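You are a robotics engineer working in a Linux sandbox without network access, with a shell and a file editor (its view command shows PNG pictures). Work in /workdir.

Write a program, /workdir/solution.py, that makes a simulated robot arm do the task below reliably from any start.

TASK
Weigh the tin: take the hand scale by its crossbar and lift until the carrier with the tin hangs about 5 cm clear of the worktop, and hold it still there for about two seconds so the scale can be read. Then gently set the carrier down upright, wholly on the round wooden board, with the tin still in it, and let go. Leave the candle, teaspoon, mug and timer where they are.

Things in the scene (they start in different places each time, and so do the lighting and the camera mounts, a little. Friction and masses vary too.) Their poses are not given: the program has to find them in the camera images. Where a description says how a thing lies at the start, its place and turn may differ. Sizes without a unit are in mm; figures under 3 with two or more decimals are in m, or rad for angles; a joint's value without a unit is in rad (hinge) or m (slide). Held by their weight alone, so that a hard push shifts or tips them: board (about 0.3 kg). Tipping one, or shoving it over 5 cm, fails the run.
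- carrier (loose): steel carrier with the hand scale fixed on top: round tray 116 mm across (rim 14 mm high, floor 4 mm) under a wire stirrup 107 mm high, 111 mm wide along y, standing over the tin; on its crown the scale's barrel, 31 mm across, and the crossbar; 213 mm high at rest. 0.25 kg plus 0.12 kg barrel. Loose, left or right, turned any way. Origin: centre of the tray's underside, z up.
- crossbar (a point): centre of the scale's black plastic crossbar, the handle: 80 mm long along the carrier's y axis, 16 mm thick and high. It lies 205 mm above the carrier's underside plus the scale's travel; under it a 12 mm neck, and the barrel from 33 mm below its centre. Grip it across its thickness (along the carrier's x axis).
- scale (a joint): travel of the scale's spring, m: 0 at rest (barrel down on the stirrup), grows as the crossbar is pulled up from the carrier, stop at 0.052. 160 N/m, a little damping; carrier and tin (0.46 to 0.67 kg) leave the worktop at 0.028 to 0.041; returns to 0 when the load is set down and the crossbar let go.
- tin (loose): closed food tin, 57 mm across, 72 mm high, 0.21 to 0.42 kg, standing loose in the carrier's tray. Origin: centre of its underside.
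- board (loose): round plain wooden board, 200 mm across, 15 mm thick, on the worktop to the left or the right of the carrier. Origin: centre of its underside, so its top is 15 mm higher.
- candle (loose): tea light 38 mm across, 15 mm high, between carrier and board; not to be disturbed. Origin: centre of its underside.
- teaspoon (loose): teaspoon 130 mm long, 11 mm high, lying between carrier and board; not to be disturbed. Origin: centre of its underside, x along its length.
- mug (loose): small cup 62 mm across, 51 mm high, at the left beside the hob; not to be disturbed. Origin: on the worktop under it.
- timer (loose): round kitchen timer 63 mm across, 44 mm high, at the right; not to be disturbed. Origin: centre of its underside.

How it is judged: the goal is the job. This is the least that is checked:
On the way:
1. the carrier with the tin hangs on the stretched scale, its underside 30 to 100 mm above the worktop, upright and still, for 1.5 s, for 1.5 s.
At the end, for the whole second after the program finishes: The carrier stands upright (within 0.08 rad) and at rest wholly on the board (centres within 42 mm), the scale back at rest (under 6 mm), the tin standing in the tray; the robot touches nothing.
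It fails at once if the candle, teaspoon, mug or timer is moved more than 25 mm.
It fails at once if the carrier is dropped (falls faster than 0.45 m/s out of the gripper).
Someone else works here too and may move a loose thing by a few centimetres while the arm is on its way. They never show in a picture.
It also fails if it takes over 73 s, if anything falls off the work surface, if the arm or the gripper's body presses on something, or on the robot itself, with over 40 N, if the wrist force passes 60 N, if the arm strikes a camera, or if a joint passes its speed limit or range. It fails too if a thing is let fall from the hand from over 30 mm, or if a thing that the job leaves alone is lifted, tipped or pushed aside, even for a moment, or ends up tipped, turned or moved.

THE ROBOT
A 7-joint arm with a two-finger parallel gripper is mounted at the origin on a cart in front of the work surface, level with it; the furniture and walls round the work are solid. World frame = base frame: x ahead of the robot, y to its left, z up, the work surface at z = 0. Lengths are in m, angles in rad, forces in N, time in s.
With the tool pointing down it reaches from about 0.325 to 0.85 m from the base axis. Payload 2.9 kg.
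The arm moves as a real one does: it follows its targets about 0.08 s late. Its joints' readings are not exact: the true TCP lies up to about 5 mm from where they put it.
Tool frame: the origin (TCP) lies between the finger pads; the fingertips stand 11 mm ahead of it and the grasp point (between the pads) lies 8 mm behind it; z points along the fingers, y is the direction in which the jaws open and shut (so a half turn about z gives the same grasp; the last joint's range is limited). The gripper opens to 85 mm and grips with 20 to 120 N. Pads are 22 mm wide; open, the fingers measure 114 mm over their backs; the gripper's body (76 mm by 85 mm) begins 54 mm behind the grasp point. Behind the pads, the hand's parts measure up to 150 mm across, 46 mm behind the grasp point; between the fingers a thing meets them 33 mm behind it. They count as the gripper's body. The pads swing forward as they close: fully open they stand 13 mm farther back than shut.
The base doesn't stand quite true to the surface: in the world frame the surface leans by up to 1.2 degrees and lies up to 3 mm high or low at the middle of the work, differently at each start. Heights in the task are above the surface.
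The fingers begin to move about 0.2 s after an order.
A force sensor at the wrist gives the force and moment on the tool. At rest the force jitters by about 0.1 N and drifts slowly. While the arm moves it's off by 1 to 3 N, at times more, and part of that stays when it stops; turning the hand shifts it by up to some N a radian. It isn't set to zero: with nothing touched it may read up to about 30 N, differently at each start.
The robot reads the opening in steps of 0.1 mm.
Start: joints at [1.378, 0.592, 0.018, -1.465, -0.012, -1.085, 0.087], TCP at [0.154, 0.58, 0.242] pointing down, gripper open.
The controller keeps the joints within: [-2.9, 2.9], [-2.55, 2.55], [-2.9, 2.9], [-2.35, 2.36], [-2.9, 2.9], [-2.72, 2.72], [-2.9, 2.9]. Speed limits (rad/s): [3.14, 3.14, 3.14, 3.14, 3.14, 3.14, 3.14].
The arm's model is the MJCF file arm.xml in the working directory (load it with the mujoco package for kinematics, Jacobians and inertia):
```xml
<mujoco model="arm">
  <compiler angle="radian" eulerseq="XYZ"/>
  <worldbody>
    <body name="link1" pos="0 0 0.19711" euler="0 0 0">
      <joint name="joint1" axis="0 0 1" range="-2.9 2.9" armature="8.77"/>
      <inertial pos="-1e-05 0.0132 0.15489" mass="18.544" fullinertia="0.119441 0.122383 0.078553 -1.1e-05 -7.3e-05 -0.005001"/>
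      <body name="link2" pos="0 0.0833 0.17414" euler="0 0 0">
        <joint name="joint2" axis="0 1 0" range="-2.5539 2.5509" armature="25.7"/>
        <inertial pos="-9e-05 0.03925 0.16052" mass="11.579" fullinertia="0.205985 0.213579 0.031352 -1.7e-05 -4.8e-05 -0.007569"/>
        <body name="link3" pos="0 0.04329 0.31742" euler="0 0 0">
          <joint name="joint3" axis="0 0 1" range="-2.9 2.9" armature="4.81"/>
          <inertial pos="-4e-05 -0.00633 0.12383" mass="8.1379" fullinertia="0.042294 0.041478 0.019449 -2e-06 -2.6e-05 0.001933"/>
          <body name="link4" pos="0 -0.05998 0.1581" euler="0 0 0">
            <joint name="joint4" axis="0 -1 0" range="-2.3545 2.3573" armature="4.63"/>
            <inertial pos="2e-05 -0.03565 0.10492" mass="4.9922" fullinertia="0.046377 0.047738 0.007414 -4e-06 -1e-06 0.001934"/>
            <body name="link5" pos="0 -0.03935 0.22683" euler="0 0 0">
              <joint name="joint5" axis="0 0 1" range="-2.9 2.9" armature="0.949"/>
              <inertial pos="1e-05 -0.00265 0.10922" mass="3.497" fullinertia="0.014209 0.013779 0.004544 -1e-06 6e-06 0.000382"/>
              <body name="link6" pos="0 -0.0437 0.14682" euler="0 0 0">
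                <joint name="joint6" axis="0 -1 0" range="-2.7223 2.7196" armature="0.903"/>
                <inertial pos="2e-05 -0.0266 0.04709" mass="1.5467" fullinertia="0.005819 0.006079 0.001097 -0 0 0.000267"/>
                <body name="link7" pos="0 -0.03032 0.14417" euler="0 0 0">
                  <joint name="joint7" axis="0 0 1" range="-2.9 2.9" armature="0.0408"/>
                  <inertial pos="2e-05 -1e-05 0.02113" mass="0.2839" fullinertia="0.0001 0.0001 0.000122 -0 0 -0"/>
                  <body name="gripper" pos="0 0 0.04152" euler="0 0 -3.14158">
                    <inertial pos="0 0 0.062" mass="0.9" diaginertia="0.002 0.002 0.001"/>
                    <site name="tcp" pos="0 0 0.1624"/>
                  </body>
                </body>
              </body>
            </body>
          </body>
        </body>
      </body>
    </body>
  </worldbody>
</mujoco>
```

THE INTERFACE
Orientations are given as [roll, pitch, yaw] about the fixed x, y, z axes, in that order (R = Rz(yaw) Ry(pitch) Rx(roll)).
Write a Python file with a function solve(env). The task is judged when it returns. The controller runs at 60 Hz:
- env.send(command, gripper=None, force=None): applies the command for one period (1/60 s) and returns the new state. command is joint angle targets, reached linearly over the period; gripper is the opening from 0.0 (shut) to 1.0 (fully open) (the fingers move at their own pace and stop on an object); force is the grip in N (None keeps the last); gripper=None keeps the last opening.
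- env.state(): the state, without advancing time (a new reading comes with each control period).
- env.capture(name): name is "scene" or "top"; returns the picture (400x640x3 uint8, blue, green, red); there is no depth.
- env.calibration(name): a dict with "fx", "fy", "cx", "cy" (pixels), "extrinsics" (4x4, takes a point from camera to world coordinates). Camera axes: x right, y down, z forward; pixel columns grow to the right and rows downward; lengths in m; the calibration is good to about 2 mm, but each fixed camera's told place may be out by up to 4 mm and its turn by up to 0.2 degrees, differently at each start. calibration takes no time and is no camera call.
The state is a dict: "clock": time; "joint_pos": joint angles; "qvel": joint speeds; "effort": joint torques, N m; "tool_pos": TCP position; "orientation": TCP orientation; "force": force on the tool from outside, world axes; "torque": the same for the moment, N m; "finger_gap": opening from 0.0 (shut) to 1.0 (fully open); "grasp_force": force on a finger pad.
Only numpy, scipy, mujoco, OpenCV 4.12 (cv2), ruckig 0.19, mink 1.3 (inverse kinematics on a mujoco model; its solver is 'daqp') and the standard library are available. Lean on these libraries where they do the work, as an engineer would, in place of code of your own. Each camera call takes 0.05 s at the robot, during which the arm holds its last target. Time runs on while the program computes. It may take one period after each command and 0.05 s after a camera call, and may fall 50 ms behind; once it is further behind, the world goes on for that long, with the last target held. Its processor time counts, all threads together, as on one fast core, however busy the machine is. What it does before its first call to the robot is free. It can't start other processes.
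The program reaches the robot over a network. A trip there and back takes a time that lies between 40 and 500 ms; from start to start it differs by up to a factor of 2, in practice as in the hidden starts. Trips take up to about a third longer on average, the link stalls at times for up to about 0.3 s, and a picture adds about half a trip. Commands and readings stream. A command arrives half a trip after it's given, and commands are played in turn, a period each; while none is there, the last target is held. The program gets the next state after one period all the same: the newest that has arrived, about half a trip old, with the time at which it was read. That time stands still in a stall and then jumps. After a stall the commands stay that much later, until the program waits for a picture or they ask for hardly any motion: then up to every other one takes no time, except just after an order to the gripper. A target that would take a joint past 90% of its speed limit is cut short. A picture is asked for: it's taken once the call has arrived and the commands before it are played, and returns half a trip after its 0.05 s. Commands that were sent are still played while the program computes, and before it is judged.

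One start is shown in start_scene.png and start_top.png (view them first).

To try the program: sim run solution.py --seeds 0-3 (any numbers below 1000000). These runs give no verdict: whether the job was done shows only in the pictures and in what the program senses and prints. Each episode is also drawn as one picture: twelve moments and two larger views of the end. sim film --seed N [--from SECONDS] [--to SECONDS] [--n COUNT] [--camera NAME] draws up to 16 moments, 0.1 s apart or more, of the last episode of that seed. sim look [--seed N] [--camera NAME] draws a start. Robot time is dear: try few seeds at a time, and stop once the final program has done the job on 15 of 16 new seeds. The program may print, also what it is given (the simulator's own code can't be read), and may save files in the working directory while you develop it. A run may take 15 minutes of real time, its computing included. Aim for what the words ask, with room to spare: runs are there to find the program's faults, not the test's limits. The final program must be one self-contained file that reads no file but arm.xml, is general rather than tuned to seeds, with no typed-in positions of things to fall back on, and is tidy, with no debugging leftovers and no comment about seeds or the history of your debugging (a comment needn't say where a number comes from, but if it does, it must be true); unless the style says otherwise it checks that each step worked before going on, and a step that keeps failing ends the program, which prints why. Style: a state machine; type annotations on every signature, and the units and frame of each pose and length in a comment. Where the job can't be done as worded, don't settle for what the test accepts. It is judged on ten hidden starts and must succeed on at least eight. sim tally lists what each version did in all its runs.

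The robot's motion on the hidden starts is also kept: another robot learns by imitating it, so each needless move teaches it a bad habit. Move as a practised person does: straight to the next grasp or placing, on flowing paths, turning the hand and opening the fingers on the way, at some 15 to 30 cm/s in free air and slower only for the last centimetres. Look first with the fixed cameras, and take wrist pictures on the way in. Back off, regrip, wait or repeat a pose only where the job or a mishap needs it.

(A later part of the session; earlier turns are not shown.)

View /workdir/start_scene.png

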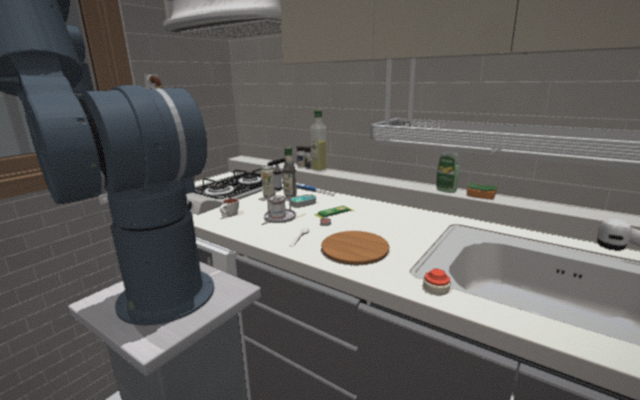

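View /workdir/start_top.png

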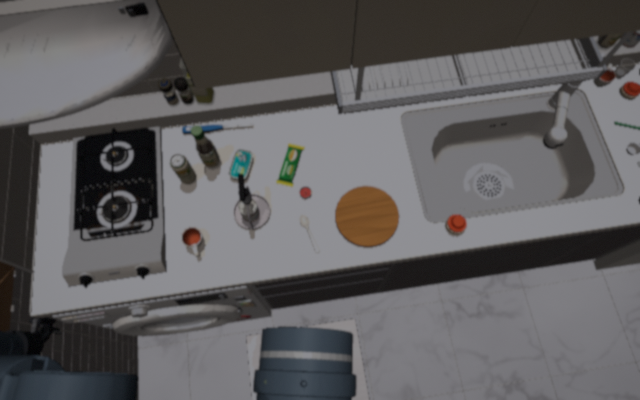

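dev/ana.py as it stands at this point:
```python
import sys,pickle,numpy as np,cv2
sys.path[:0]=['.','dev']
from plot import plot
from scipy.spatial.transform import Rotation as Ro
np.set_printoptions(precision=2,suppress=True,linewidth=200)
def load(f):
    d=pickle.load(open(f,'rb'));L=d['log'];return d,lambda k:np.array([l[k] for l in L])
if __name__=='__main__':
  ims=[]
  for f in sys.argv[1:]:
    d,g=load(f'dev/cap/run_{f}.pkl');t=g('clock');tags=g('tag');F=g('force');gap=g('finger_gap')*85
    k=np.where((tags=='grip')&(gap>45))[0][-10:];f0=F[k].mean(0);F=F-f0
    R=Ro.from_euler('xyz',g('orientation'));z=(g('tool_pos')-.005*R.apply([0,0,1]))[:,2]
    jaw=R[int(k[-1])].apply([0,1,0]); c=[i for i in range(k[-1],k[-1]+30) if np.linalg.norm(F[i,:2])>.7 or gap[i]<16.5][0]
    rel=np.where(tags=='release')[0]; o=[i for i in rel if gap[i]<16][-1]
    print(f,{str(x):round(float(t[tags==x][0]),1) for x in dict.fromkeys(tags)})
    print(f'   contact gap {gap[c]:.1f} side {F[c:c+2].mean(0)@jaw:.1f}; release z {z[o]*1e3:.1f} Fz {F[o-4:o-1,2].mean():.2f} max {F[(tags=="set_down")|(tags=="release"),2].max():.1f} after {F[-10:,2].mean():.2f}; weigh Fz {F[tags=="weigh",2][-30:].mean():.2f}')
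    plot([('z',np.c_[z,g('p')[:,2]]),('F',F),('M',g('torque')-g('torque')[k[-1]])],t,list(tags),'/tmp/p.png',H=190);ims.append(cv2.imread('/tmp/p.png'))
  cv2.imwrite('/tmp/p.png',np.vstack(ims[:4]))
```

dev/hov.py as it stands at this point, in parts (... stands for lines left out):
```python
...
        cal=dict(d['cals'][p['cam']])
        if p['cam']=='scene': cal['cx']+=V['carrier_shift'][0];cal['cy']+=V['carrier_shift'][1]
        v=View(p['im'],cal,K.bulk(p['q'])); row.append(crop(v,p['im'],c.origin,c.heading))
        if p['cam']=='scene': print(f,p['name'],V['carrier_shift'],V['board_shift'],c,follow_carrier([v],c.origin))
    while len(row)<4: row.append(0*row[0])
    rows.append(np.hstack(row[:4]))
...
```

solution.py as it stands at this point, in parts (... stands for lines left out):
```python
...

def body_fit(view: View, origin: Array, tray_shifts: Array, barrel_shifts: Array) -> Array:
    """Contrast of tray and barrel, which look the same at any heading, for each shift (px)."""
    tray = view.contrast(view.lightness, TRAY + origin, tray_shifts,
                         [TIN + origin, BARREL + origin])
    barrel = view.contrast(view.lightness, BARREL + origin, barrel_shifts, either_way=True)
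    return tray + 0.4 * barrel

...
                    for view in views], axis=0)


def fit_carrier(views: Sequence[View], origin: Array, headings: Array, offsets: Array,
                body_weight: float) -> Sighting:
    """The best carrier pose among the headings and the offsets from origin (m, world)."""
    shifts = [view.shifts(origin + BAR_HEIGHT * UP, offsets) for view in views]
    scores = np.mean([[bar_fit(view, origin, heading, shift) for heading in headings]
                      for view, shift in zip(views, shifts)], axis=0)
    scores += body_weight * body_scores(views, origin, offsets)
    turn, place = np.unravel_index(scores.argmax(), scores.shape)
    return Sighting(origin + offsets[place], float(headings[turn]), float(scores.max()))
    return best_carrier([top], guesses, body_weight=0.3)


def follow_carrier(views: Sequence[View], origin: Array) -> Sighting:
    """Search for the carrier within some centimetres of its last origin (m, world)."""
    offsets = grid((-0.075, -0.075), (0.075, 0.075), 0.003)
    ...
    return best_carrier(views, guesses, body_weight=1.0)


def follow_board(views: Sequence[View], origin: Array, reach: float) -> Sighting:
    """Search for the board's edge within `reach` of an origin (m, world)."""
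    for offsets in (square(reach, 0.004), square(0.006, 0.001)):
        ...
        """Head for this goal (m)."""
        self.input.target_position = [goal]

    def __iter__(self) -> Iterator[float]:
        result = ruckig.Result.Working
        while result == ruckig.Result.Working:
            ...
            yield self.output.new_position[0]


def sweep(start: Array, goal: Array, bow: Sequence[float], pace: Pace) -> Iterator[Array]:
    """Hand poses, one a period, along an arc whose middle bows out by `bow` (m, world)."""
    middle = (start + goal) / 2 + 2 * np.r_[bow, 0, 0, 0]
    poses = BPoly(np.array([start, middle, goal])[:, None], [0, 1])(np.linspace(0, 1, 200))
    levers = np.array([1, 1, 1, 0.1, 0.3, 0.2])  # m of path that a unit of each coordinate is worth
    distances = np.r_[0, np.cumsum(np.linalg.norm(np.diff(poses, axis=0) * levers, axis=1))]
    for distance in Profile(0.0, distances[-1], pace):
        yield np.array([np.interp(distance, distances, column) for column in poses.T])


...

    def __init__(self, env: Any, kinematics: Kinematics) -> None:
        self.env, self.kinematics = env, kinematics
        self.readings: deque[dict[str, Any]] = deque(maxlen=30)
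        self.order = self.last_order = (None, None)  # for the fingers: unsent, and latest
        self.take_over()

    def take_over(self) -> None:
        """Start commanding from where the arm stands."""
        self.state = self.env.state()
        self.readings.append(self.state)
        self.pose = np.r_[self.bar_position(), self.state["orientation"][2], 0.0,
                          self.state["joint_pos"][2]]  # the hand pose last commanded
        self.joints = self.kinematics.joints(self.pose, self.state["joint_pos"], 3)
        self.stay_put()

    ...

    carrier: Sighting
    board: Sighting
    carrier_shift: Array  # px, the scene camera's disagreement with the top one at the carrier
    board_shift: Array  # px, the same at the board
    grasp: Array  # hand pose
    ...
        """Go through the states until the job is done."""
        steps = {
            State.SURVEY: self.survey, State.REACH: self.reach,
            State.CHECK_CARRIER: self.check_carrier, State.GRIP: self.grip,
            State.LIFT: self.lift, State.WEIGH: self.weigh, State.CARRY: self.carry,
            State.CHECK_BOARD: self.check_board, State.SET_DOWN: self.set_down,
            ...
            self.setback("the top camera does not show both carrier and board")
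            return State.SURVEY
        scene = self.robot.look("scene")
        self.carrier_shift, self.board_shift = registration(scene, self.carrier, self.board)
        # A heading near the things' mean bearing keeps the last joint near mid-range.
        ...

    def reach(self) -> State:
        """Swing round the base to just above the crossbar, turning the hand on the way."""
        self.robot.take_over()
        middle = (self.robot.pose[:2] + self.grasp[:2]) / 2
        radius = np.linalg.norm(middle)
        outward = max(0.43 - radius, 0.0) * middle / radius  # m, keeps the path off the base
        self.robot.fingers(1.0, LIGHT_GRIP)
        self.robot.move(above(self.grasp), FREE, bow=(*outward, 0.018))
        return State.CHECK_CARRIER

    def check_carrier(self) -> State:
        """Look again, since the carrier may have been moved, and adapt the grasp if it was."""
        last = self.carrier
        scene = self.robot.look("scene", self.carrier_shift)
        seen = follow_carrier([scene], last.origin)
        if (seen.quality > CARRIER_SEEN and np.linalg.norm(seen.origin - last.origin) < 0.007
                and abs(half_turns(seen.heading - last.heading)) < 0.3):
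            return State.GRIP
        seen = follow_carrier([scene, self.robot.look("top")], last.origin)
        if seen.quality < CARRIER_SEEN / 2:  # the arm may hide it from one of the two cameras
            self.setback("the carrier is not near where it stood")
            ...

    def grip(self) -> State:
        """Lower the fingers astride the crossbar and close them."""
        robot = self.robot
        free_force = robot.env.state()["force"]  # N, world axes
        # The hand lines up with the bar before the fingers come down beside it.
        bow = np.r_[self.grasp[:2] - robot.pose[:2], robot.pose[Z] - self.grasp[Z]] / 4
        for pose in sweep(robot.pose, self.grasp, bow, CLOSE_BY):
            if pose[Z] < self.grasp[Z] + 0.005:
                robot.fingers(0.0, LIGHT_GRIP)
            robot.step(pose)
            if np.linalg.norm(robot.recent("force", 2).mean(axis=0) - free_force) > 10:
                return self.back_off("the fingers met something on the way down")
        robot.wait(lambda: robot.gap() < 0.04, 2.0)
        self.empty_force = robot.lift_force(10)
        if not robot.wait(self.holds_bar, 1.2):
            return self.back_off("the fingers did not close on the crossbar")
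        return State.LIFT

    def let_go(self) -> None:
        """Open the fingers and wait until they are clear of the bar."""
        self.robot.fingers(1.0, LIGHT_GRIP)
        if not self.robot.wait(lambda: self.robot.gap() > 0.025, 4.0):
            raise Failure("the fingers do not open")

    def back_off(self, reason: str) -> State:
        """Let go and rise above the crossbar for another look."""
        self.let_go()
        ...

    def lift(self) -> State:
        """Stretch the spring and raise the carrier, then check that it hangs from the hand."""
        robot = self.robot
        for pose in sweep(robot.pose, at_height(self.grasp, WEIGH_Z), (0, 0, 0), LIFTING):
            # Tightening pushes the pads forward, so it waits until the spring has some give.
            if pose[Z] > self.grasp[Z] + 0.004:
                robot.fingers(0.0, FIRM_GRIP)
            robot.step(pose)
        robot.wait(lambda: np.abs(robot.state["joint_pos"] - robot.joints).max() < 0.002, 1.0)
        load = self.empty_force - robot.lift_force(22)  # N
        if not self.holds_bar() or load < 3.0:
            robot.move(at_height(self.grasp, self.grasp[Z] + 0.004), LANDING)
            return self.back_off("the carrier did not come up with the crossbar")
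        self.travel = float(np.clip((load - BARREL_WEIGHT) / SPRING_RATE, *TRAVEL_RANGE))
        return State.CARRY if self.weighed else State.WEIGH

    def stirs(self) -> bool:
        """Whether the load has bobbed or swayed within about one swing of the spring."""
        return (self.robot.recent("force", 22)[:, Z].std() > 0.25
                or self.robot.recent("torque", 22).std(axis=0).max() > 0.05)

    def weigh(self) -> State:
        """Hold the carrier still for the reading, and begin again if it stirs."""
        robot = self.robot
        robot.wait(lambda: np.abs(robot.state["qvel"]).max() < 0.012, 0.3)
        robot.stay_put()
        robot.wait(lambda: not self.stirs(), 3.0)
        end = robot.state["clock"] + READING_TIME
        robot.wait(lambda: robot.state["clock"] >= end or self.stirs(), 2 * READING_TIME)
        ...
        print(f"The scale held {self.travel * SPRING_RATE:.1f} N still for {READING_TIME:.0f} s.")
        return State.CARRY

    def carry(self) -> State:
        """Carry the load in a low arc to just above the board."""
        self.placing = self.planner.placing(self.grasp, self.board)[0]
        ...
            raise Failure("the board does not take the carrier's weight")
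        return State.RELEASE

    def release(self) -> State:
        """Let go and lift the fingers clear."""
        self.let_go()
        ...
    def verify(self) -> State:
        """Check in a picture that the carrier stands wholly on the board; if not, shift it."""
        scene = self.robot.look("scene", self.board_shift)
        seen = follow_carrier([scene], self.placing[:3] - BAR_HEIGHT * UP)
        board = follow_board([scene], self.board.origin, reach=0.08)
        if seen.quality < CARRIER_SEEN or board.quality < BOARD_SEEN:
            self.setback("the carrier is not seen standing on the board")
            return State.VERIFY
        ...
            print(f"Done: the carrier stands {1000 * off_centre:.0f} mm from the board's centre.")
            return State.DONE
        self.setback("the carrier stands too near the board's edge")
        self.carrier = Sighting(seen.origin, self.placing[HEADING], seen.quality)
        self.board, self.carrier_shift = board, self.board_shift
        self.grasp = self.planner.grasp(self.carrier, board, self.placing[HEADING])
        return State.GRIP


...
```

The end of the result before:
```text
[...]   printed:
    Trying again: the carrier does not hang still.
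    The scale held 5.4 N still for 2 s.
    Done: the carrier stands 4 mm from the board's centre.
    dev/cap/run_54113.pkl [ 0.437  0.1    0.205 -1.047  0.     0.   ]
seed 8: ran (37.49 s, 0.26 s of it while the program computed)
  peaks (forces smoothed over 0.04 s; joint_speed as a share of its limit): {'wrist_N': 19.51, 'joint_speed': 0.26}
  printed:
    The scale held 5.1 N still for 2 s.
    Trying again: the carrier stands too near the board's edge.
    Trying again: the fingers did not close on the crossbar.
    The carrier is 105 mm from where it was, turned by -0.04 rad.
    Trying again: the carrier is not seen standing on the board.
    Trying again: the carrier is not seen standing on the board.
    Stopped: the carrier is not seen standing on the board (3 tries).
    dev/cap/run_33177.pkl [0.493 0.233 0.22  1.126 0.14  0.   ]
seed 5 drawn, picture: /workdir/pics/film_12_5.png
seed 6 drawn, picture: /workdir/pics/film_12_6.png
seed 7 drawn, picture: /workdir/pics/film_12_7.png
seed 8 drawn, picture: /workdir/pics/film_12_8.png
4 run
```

```bash
cd /workdir; python dev/ana.py 66883 66985 54113 33177; cat > dev/ver.py <<'E'
import sys,pickle,numpy as np,cv2
sys.path[:0]=['.','dev']
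from solution import *
from ana import load
K=Kinematics(); ims=[]
for f in sys.argv[1:]:
    d,g=load(f'dev/cap/run_{f}.pkl')
    for name in('check_board','verify'):
        P=[p for p in d['pics'] if p['name']==name]
        if not P: continue
        p=P[0];V=p['vars'];cal=dict(d['cals']['scene']);cal['cx']+=V['board_shift'][0];cal['cy']+=V['board_shift'][1]
        h=p['pose'][:3]-(BAR_HEIGHT+V['travel'])*UP; o=V['placing'][:3]-BAR_HEIGHT*UP
        v=View(p['im'],cal,K.bulk(p['q'])+([TRAY+h,TIN+h] if name=='check_board' else []))
        b=follow_board([v],V['board']['origin'],.08); sol=[BOARD+b.origin]
        print(f,name,'board',((b.origin-V['board']['origin'])*1e3).round(),round(b.quality,2),end=' ')
        if name=='verify':
            c=follow_carrier([v],o); sol+=[x+c.origin for x in(TRAY,BARREL,crossbar(c.heading))]; print('carrier',((c.origin-o)*1e3).round(),round(c.quality,2),round(half_turns(c.heading-V['placing'][3]),2),end='')
        print()
        u=v.project(o+[0,0,.1]).astype(int)-[45,45]; cr=cv2.resize((255*(p['im'][u[1]:u[1]+90,u[0]:u[0]+90]/255)**.7).astype(np.uint8),None,fx=5,fy=5,interpolation=cv2.INTER_CUBIC)
        for x in sol: cv2.polylines(cr,[((v.silhouette(x)-u+.5)*5-.5).round().astype(np.int32)],True,(0,255,255))
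        fr=cv2.resize(v.free[u[1]:u[1]+90,u[0]:u[0]+90],None,fx=5,fy=5,interpolation=0); cr[fr<.5,2]=cr[fr<.5,2]//2+70
        ims.append(cr)
while len(ims)%4: ims.append(0*ims[0])
cv2.imwrite('/tmp/a.png',np.vstack([np.hstack(ims[i:i+4]) for i in range(0,len(ims),4)]))
E
python dev/ver.py 66883 66985 54113 33177
```

View /tmp/a.png

View /tmp/p.png

View /workdir/pics/film_12_8.png

```text
66883 {'reach': 0.5, 'grip': 3.2, 'lift': 4.7, 'weigh': 6.7, 'carry': 8.8, 'set_down': 12.6, 'release': 15.0}
   contact gap 16.1 side -1.4; release z 213.2 Fz -1.31 max 0.2 after -0.33; weigh Fz -6.05
66985 {'reach': 0.5, 'grip': 5.1, 'lift': 6.5, 'weigh': 8.6, 'carry': 10.7, 'set_down': 14.6, 'release': 17.1}
   contact gap 24.1 side -2.4; release z 219.7 Fz 16.74 max 17.0 after -0.09; weigh Fz -6.65
54113 {'reach': 0.5, 'grip': 3.6, 'lift': 5.0, 'weigh': 7.0, 'carry': 9.7, 'set_down': 13.1, 'release': 15.8}
   contact gap 24.1 side 2.0; release z 215.2 Fz -1.51 max 0.6 after 0.32; weigh Fz -6.74
33177 {'reach': 0.8, 'grip': 5.2, 'lift': 6.7, 'weigh': 8.9, 'carry': 11.2, 'set_down': 15.1, 'release': 17.7}
   contact gap 21.5 side 2.1; release z 219.5 Fz 12.11 max 19.5 after 0.47; weigh Fz -6.47
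66883 check_board board [2. 1. 0.] 0.34 
66883 verify board [2. 1. 0.] 0.38 carrier [-9. -5.  0.] 1.25 0.05
66985 check_board board [3. 3. 0.] 0.31 
66985 verify board [3. 3. 0.] 0.33 carrier [ 4. -1.  0.] 1.03 -0.0
54113 check_board board [1. 0. 0.] 0.27 
54113 verify board [2. 1. 0.] 0.3 carrier [ 0. -3.  0.] 1.14 -0.03
33177 check_board board [2. 2. 0.] 0.27 
33177 verify board [2. 2. 0.] 0.29 carrier [-77. -76.   0.] 0.55 -0.45
```

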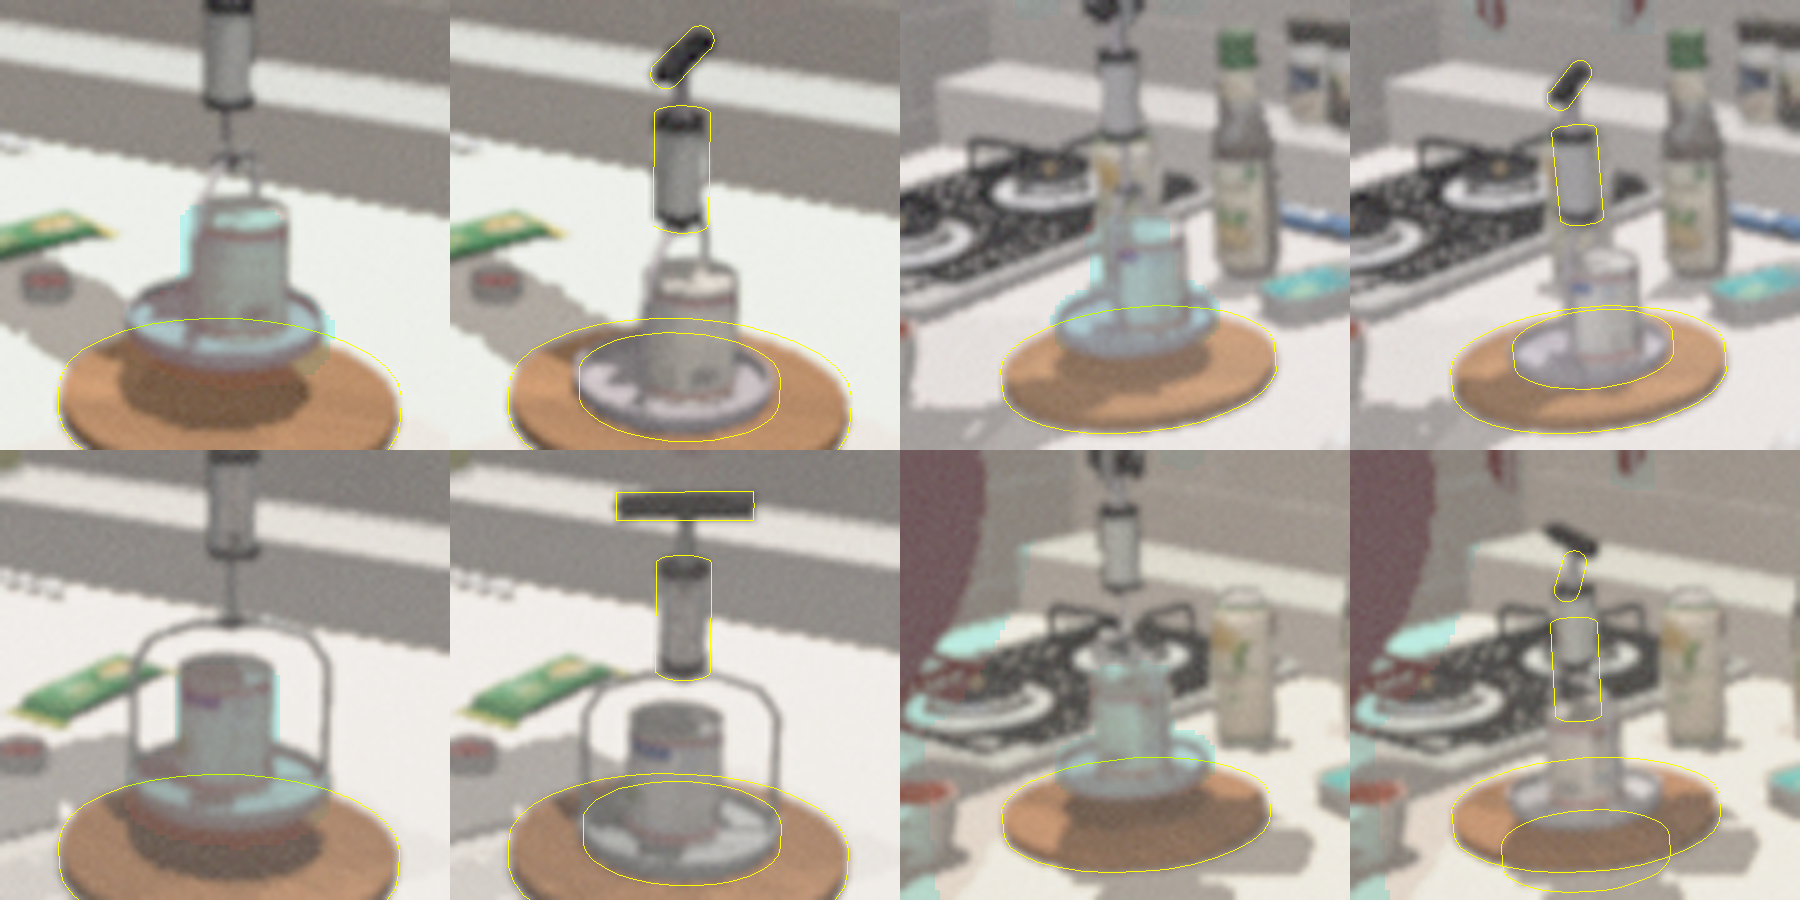

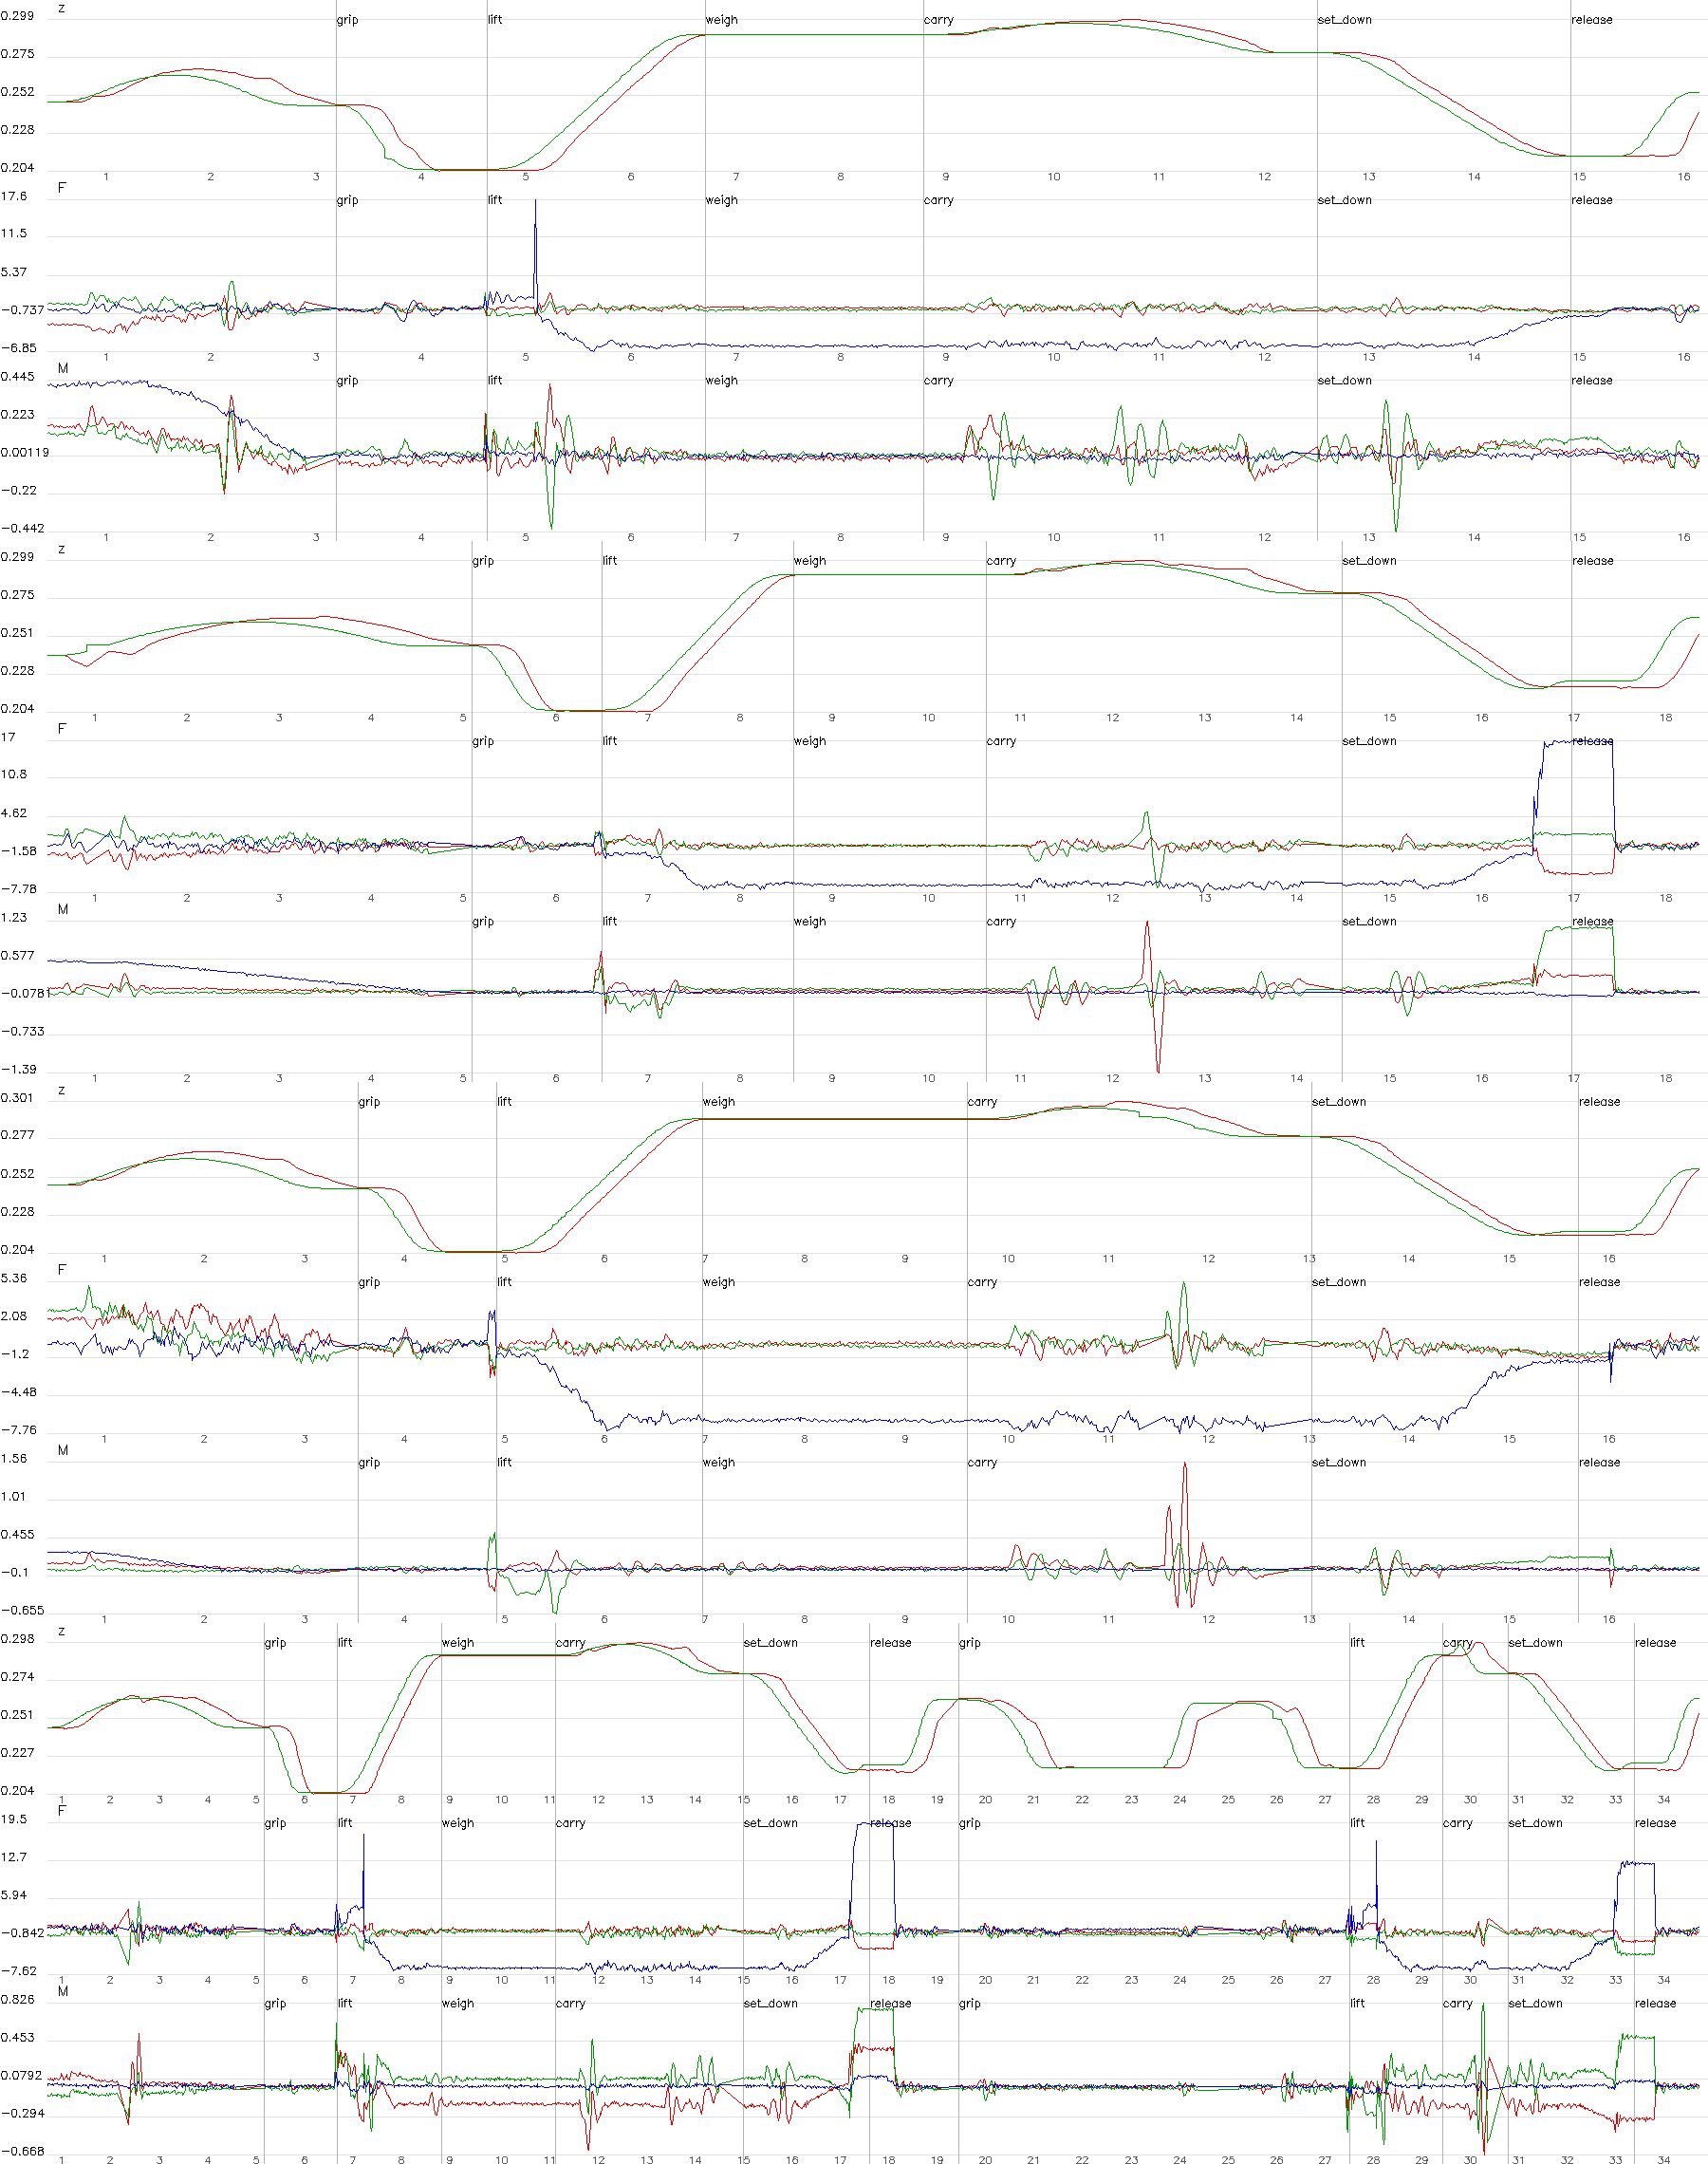

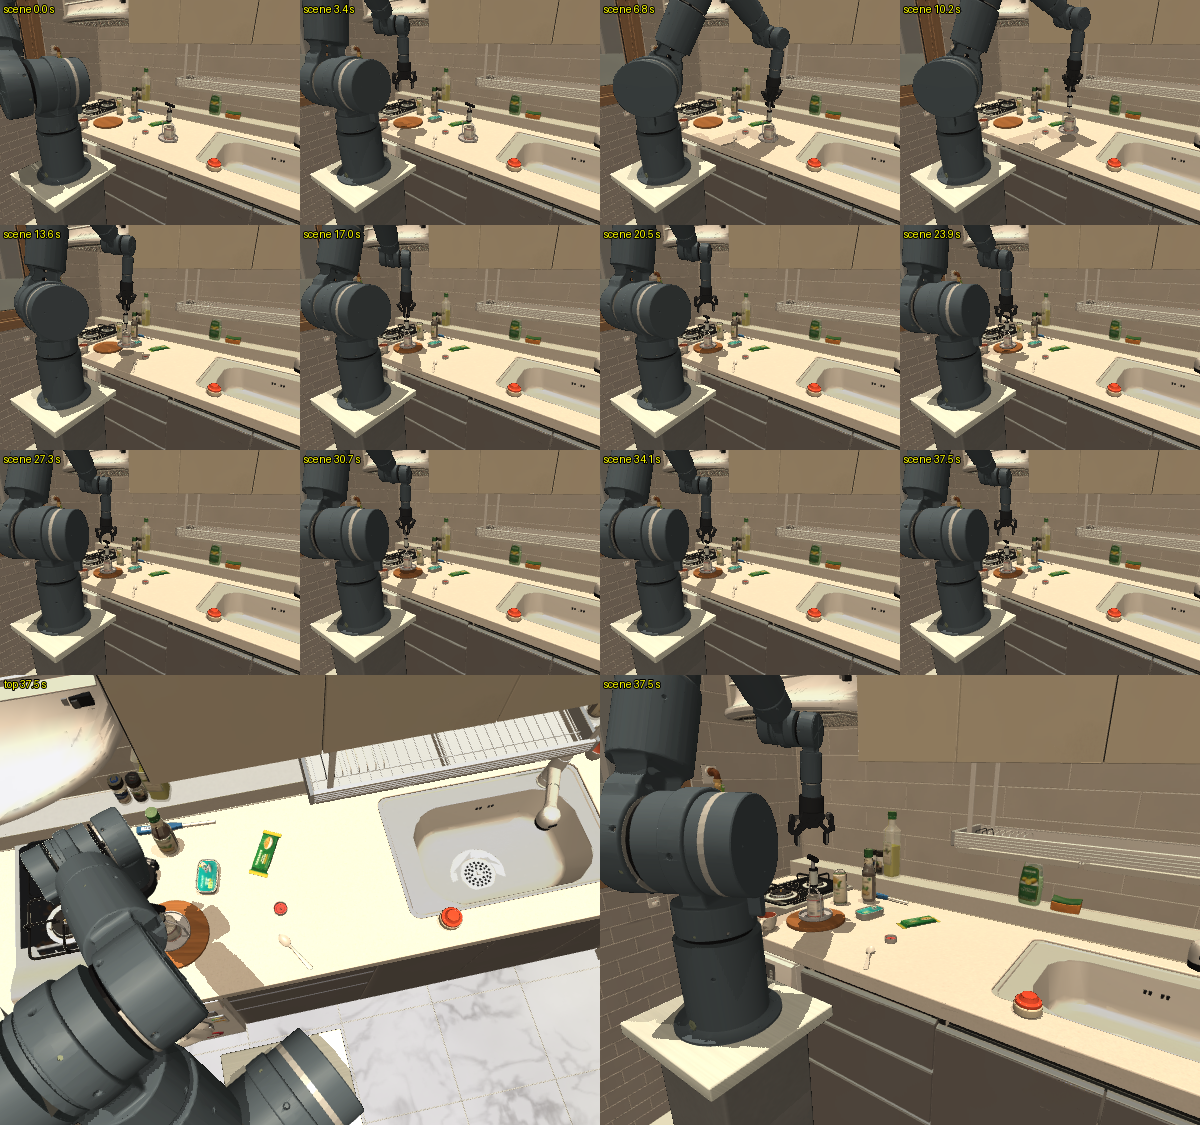

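```bash
cd /workdir; cat > dev/ed.py <<'E'
s=open('solution.py').read()
def rep(a,b):
    global s
    assert s.count(a)==1,(s.count(a),a); s=s.replace(a,b)
def between(a,b,new):
    global s
    i=s.index(a); j=s.index(b,i); s=s[:i]+new+s[j:]
def save(): open('solution.py','w').write(s)
E
python - <<'E'
exec(open('dev/ed.py').read())
rep('''    tray = view.contrast(view.lightness, TRAY + origin, tray_shifts,
                         [TIN + origin, BARREL + origin])
''','''    # The tray is darker than the worktop, but may be lighter than the board.
    tray = view.contrast(view.lightness, TRAY + origin, tray_shifts,
                         [TIN + origin, BARREL + origin], either_way=origin[Z] > 0)
''')
between('def follow_carrier(','def follow_board(','''def follow_carrier(views: Sequence[View], last: Sighting) -> Sighting:
    """Search for the carrier within some centimetres of where it last stood."""
    plan = grid((-0.066, -0.066), (0.066, 0.066), 0.003)  # m, offsets
    offsets = plan.reshape(-1, 3)
    scores = body_scores(views, last.origin, offsets)
    scores += bar_scores(views, last.origin, last.heading, offsets)
    guesses = [last.origin + plan[index] for index in peaks(scores.reshape(plan.shape[:2]), 3)]
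    return best_carrier(views, guesses, body_weight=1.0)


''')
rep('''def fit_carrier(''','''def bar_scores(views: Sequence[View], origin: Array, heading: float, offsets: Array) -> Array:
    """Mean contrast of the crossbar over the views, for each offset from origin (m, world)."""
    return np.mean([bar_fit(view, origin, heading, view.shifts(origin + BAR_HEIGHT * UP, offsets))
                    for view in views], axis=0)


def fit_carrier(''')
rep('''    shifts = [view.shifts(origin + BAR_HEIGHT * UP, offsets) for view in views]
    scores = np.mean([[bar_fit(view, origin, heading, shift) for heading in headings]
                      for view, shift in zip(views, shifts)], axis=0)
''','''    scores = np.array([bar_scores(views, origin, heading, offsets) for heading in headings])
''')
rep('follow_carrier([scene], last.origin)','follow_carrier([scene], last)')
rep('self.robot.look("top")], last.origin)','self.robot.look("top")], last)')
between('''    def __iter__(self) -> Iterator[float]:''','def sweep(','''    def advance(self) -> tuple[float, bool]:
        """The position (m) one period on, and whether that is the goal."""
        result = self.generator.update(self.input, self.output)
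        self.output.pass_to_input(self.input)
        return self.output.new_position[0], result != ruckig.Result.Working


''')
rep('''    for distance in Profile(0.0, distances[-1], pace):
''','''    profile, arrived = Profile(0.0, distances[-1], pace), False
    while not arrived:
        distance, arrived = profile.advance()
''')
rep('''        self.readings: deque[dict[str, Any]] = deque(maxlen=30)
        self.order = self.last_order = (None, None)  # for the fingers: unsent, and latest
        self.take_over()

    def take_over(self) -> None:
        """Start commanding from where the arm stands."""
        self.state = self.env.state()
        self.readings.append(self.state)
''','''        self.state = env.state()
        self.readings: deque[dict[str, Any]] = deque([self.state], maxlen=30)
        self.order = self.last_order = (None, None)  # for the fingers: unsent, and latest
''')
rep('self.joints = self.kinematics.joints(self.pose, self.state["joint_pos"], 3)','self.joints = kinematics.joints(self.pose, self.state["joint_pos"], 3)')
rep('''        self.robot.take_over()
''','')
rep('''        outward = max(0.43 - radius, 0.0) * middle / radius  # m, keeps the path off the base
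''','''        # Half way, the path keeps a distance from the base that also clears the hood.
        outward = (np.clip(radius, 0.43, 0.46) - radius) * middle / radius  # m, world
''')
rep('pose[Z] > self.grasp[Z] + 0.004:\n                robot.fingers(0.0, FIRM','pose[Z] > self.grasp[Z] + 0.012:\n                robot.fingers(0.0, FIRM')
between('''        robot.wait(lambda: not self.stirs(), 3.0)''','    def carry(','''        start = still_since = robot.state["clock"]
        while robot.state["clock"] < still_since + READING_TIME:
            robot.step(robot.pose)
            if self.stirs():
                still_since = robot.state["clock"]
            if still_since > start + 15.0:
                raise Failure("the carrier does not hang still")
        self.weighed = True
        print(f"The scale hung still for {READING_TIME:.0f} s, "
              f"stretched by about {1000 * self.travel:.0f} mm.")
        return State.CARRY

''')
between('''        robot = self.robot
        short = 0.003''','    def release(','''        robot = self.robot
        short = 0.003  # m of travel left when the fingers let go
        descent = Profile(robot.pose[Z], robot.pose[Z], LANDING)
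        hanging: list[float] = []  # N, world z: readings from before the tray can have landed
        slack: deque[float] = deque(maxlen=12)  # m, world z: the spring is slack no higher up
        while robot.pose[Z] > PLACE_Z - 0.025:
            height, force = robot.bar_position()[Z], robot.lift_force(1)
            if height > PLACE_Z + self.travel + 0.010 or not hanging:
                hanging.append(force)
            unloaded = (force - np.mean(hanging)) / SPRING_RATE  # m of travel given back
            slack.append(height - (self.travel - unloaded))
            goal = float(np.median(slack)) + short
            landed = goal > height - self.travel / 2 and unloaded > self.travel / 2
            if landed:
                robot.fingers(0.0, LIGHT_GRIP)
                if robot.pose[Z] < goal + 0.0005:
                    return State.RELEASE
            descent.aim(min(goal, robot.pose[Z]))
            z = min(max(descent.advance()[0], goal), robot.pose[Z])
            robot.step(at_height(self.placing, z))
        raise Failure("the board does not take the carrier's weight")

''')
rep('''        seen = follow_carrier([scene], self.placing[:3] - BAR_HEIGHT * UP)
''','''        let_go_at = np.r_[self.placing[:2], BOARD_HEIGHT]  # m, world
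        seen = fit_carrier([scene], let_go_at, self.placing[[HEADING]], square(0.02, 0.002), 0.5)
''')
rep('''        if seen.quality < CARRIER_SEEN or board.quality''','''        if seen.quality < CARRIER_SEEN or board.quality''')
rep('''        self.carrier = Sighting(seen.origin, self.placing[HEADING], seen.quality)
        self.board, self.carrier_shift = board, self.board_shift
        self.grasp = self.planner.grasp(self.carrier, board, self.placing[HEADING])
''','''        self.carrier = Sighting(let_go_at, seen.heading, seen.quality)
        self.board, self.carrier_shift = board, self.board_shift
        self.grasp = self.planner.grasp(self.carrier, board, seen.heading)
''')
save()
E
sed -i 's/c=follow_carrier(\[v\],o)/c=fit_carrier([v],np.r_[o[:2],.015],V["placing"][[3]],square(.02,.002),.5)/' dev/ver.py; sed -i 's/follow_carrier(\[v\],c.origin)/follow_carrier([v],c)/' dev/hov.py
python dev/ver.py 66883 66985 54113 33177 40433 67860 57033 | grep verify; python dev/paths.py 4
cat > dev/moved.py <<'E'
# Pretend the carrier was last seen some cm away, and see whether the hover picture recovers it.
import sys,pickle,numpy as np,cv2,glob,time
sys.path[:0]=['.','dev']
from solution import *
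from ana import load
K=Kinematics(); rng=np.random.default_rng(0)
for f in sorted(glob.glob('dev/cap/run_*')):
    d,g=load(f); P=[p for p in d['pics'] if p['name']=='check_carrier']; p=P[0]; V=p['vars']; c=Sighting(**V['carrier'])
    cal=dict(d['cals']['scene']);cal['cx']+=V['carrier_shift'][0];cal['cy']+=V['carrier_shift'][1]
    v=View(p['im'],cal,K.bulk(p['q'])); E=[];t=time.process_time()
    s0=follow_carrier([v],c)
    for k in range(10):
        a=rng.uniform(0,6.28); s=follow_carrier([v],Sighting(c.origin+rng.uniform(.02,.055)*np.array([np.cos(a),np.sin(a),0]),c.heading+rng.uniform(-.5,.5),1))
        E.append([np.linalg.norm(s.origin-c.origin)*1e3,np.degrees(abs(half_turns(s.heading-c.heading))),s.quality])
    E=np.array(E);print(f[12:-4],c.origin[:2],'same',((s0.origin-c.origin)*1e3)[:2].round(),round(np.degrees(half_turns(s0.heading-c.heading))),'max err',E[:,:2].max(0).round(1),'q',E[:,2].min().round(2),f'{(time.process_time()-t)/11:.2f}s')
E
python dev/moved.py
```

```text
66883 verify board [2. 1. 0.] 0.38 carrier [-10.  -6.   0.] 1.0 0.0
66985 verify board [3. 3. 0.] 0.33 carrier [ 6. -0.  0.] 0.88 0.0
54113 verify board [2. 1. 0.] 0.3 carrier [ 0. -4.  0.] 0.89 0.0
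33177 verify board [2. 2. 0.] 0.29 carrier [0. 2. 0.] 0.89 0.0
40433 verify board [-3. -2.  0.] 0.34 carrier [-12.  -6.   0.] 1.06 0.0
67860 verify board [1. 0. 0.] 0.36 carrier [8. 2. 0.] 0.99 0.0
57033 verify board [-2. -1.  0.] 0.34 carrier [ -4. -10.   0.] 1.03 0.0
33 [ 0.529  0.173  0.205 -1.37  -0.14   0.75 ] [ 0.506 -0.216 -1.37   0.75 ] [0.028 0.015 0.015] v 0.89 lim 0.39 j4 T 3.0 3.0
FAIL 16 Sighting(origin=array([0.579, 0.119, 0.   ]), heading=1.9568076343141734, quality=1)
55 [ 0.548  0.126  0.205 -1.222  0.     0.75 ] [ 0.509 -0.16  -1.222  0.75 ] [0.021 0.019 0.019] v 0.84 lim 0.34 j4 T 3.1 2.5
58 [ 0.534  0.212  0.205 -0.955  0.419  0.75 ] [ 0.482 -0.27  -0.955  0.   ] [0.056 0.023 0.023] v 1.09 lim 0.12 j4 T 3.0 3.7
1 [ 0.565  0.009  0.205 -1.645 -0.279  0.5  ] [ 0.479 -0.204 -1.645  0.5  ] [0.014 0.013 0.014] v 0.78 lim 0.51 j4 T 3.5 2.2
16 [ 0.583  0.124  0.205 -0.533  0.279  0.   ] [ 0.416 -0.198 -0.533  0.   ] [0.061 0.037 0.037] v 0.60 lim 0.14 j4 T 3.1 2.9
1 240
33177 [ 0.52 -0.22] same [-1. -1.] -1 max err [1.8 1.5] q 1.11 0.09s
40433 [0.55 0.03] same [-1. -1.] 3 max err [1.3 3. ] q 1.36 0.07s
54113 [0.44 0.1 ] same [0. 1.] -8 max err [1.8 7.5] q 1.29 0.06s
57033 [0.47 0.13] same [-3.  0.] 6 max err [3.4 6. ] q 1.31 0.07s
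66883 [0.44 0.19] same [-1.  0.] 4 max err [1.9 4.5] q 1.44 0.05s
66985 [ 0.47 -0.3 ] same [1. 0.] 0 max err [1. 0.] q 1.13 0.08s
67860 [ 0.44 -0.24] same [-2. -1.] -10 max err [ 2.  11.5] q 1.4 0.09s
```

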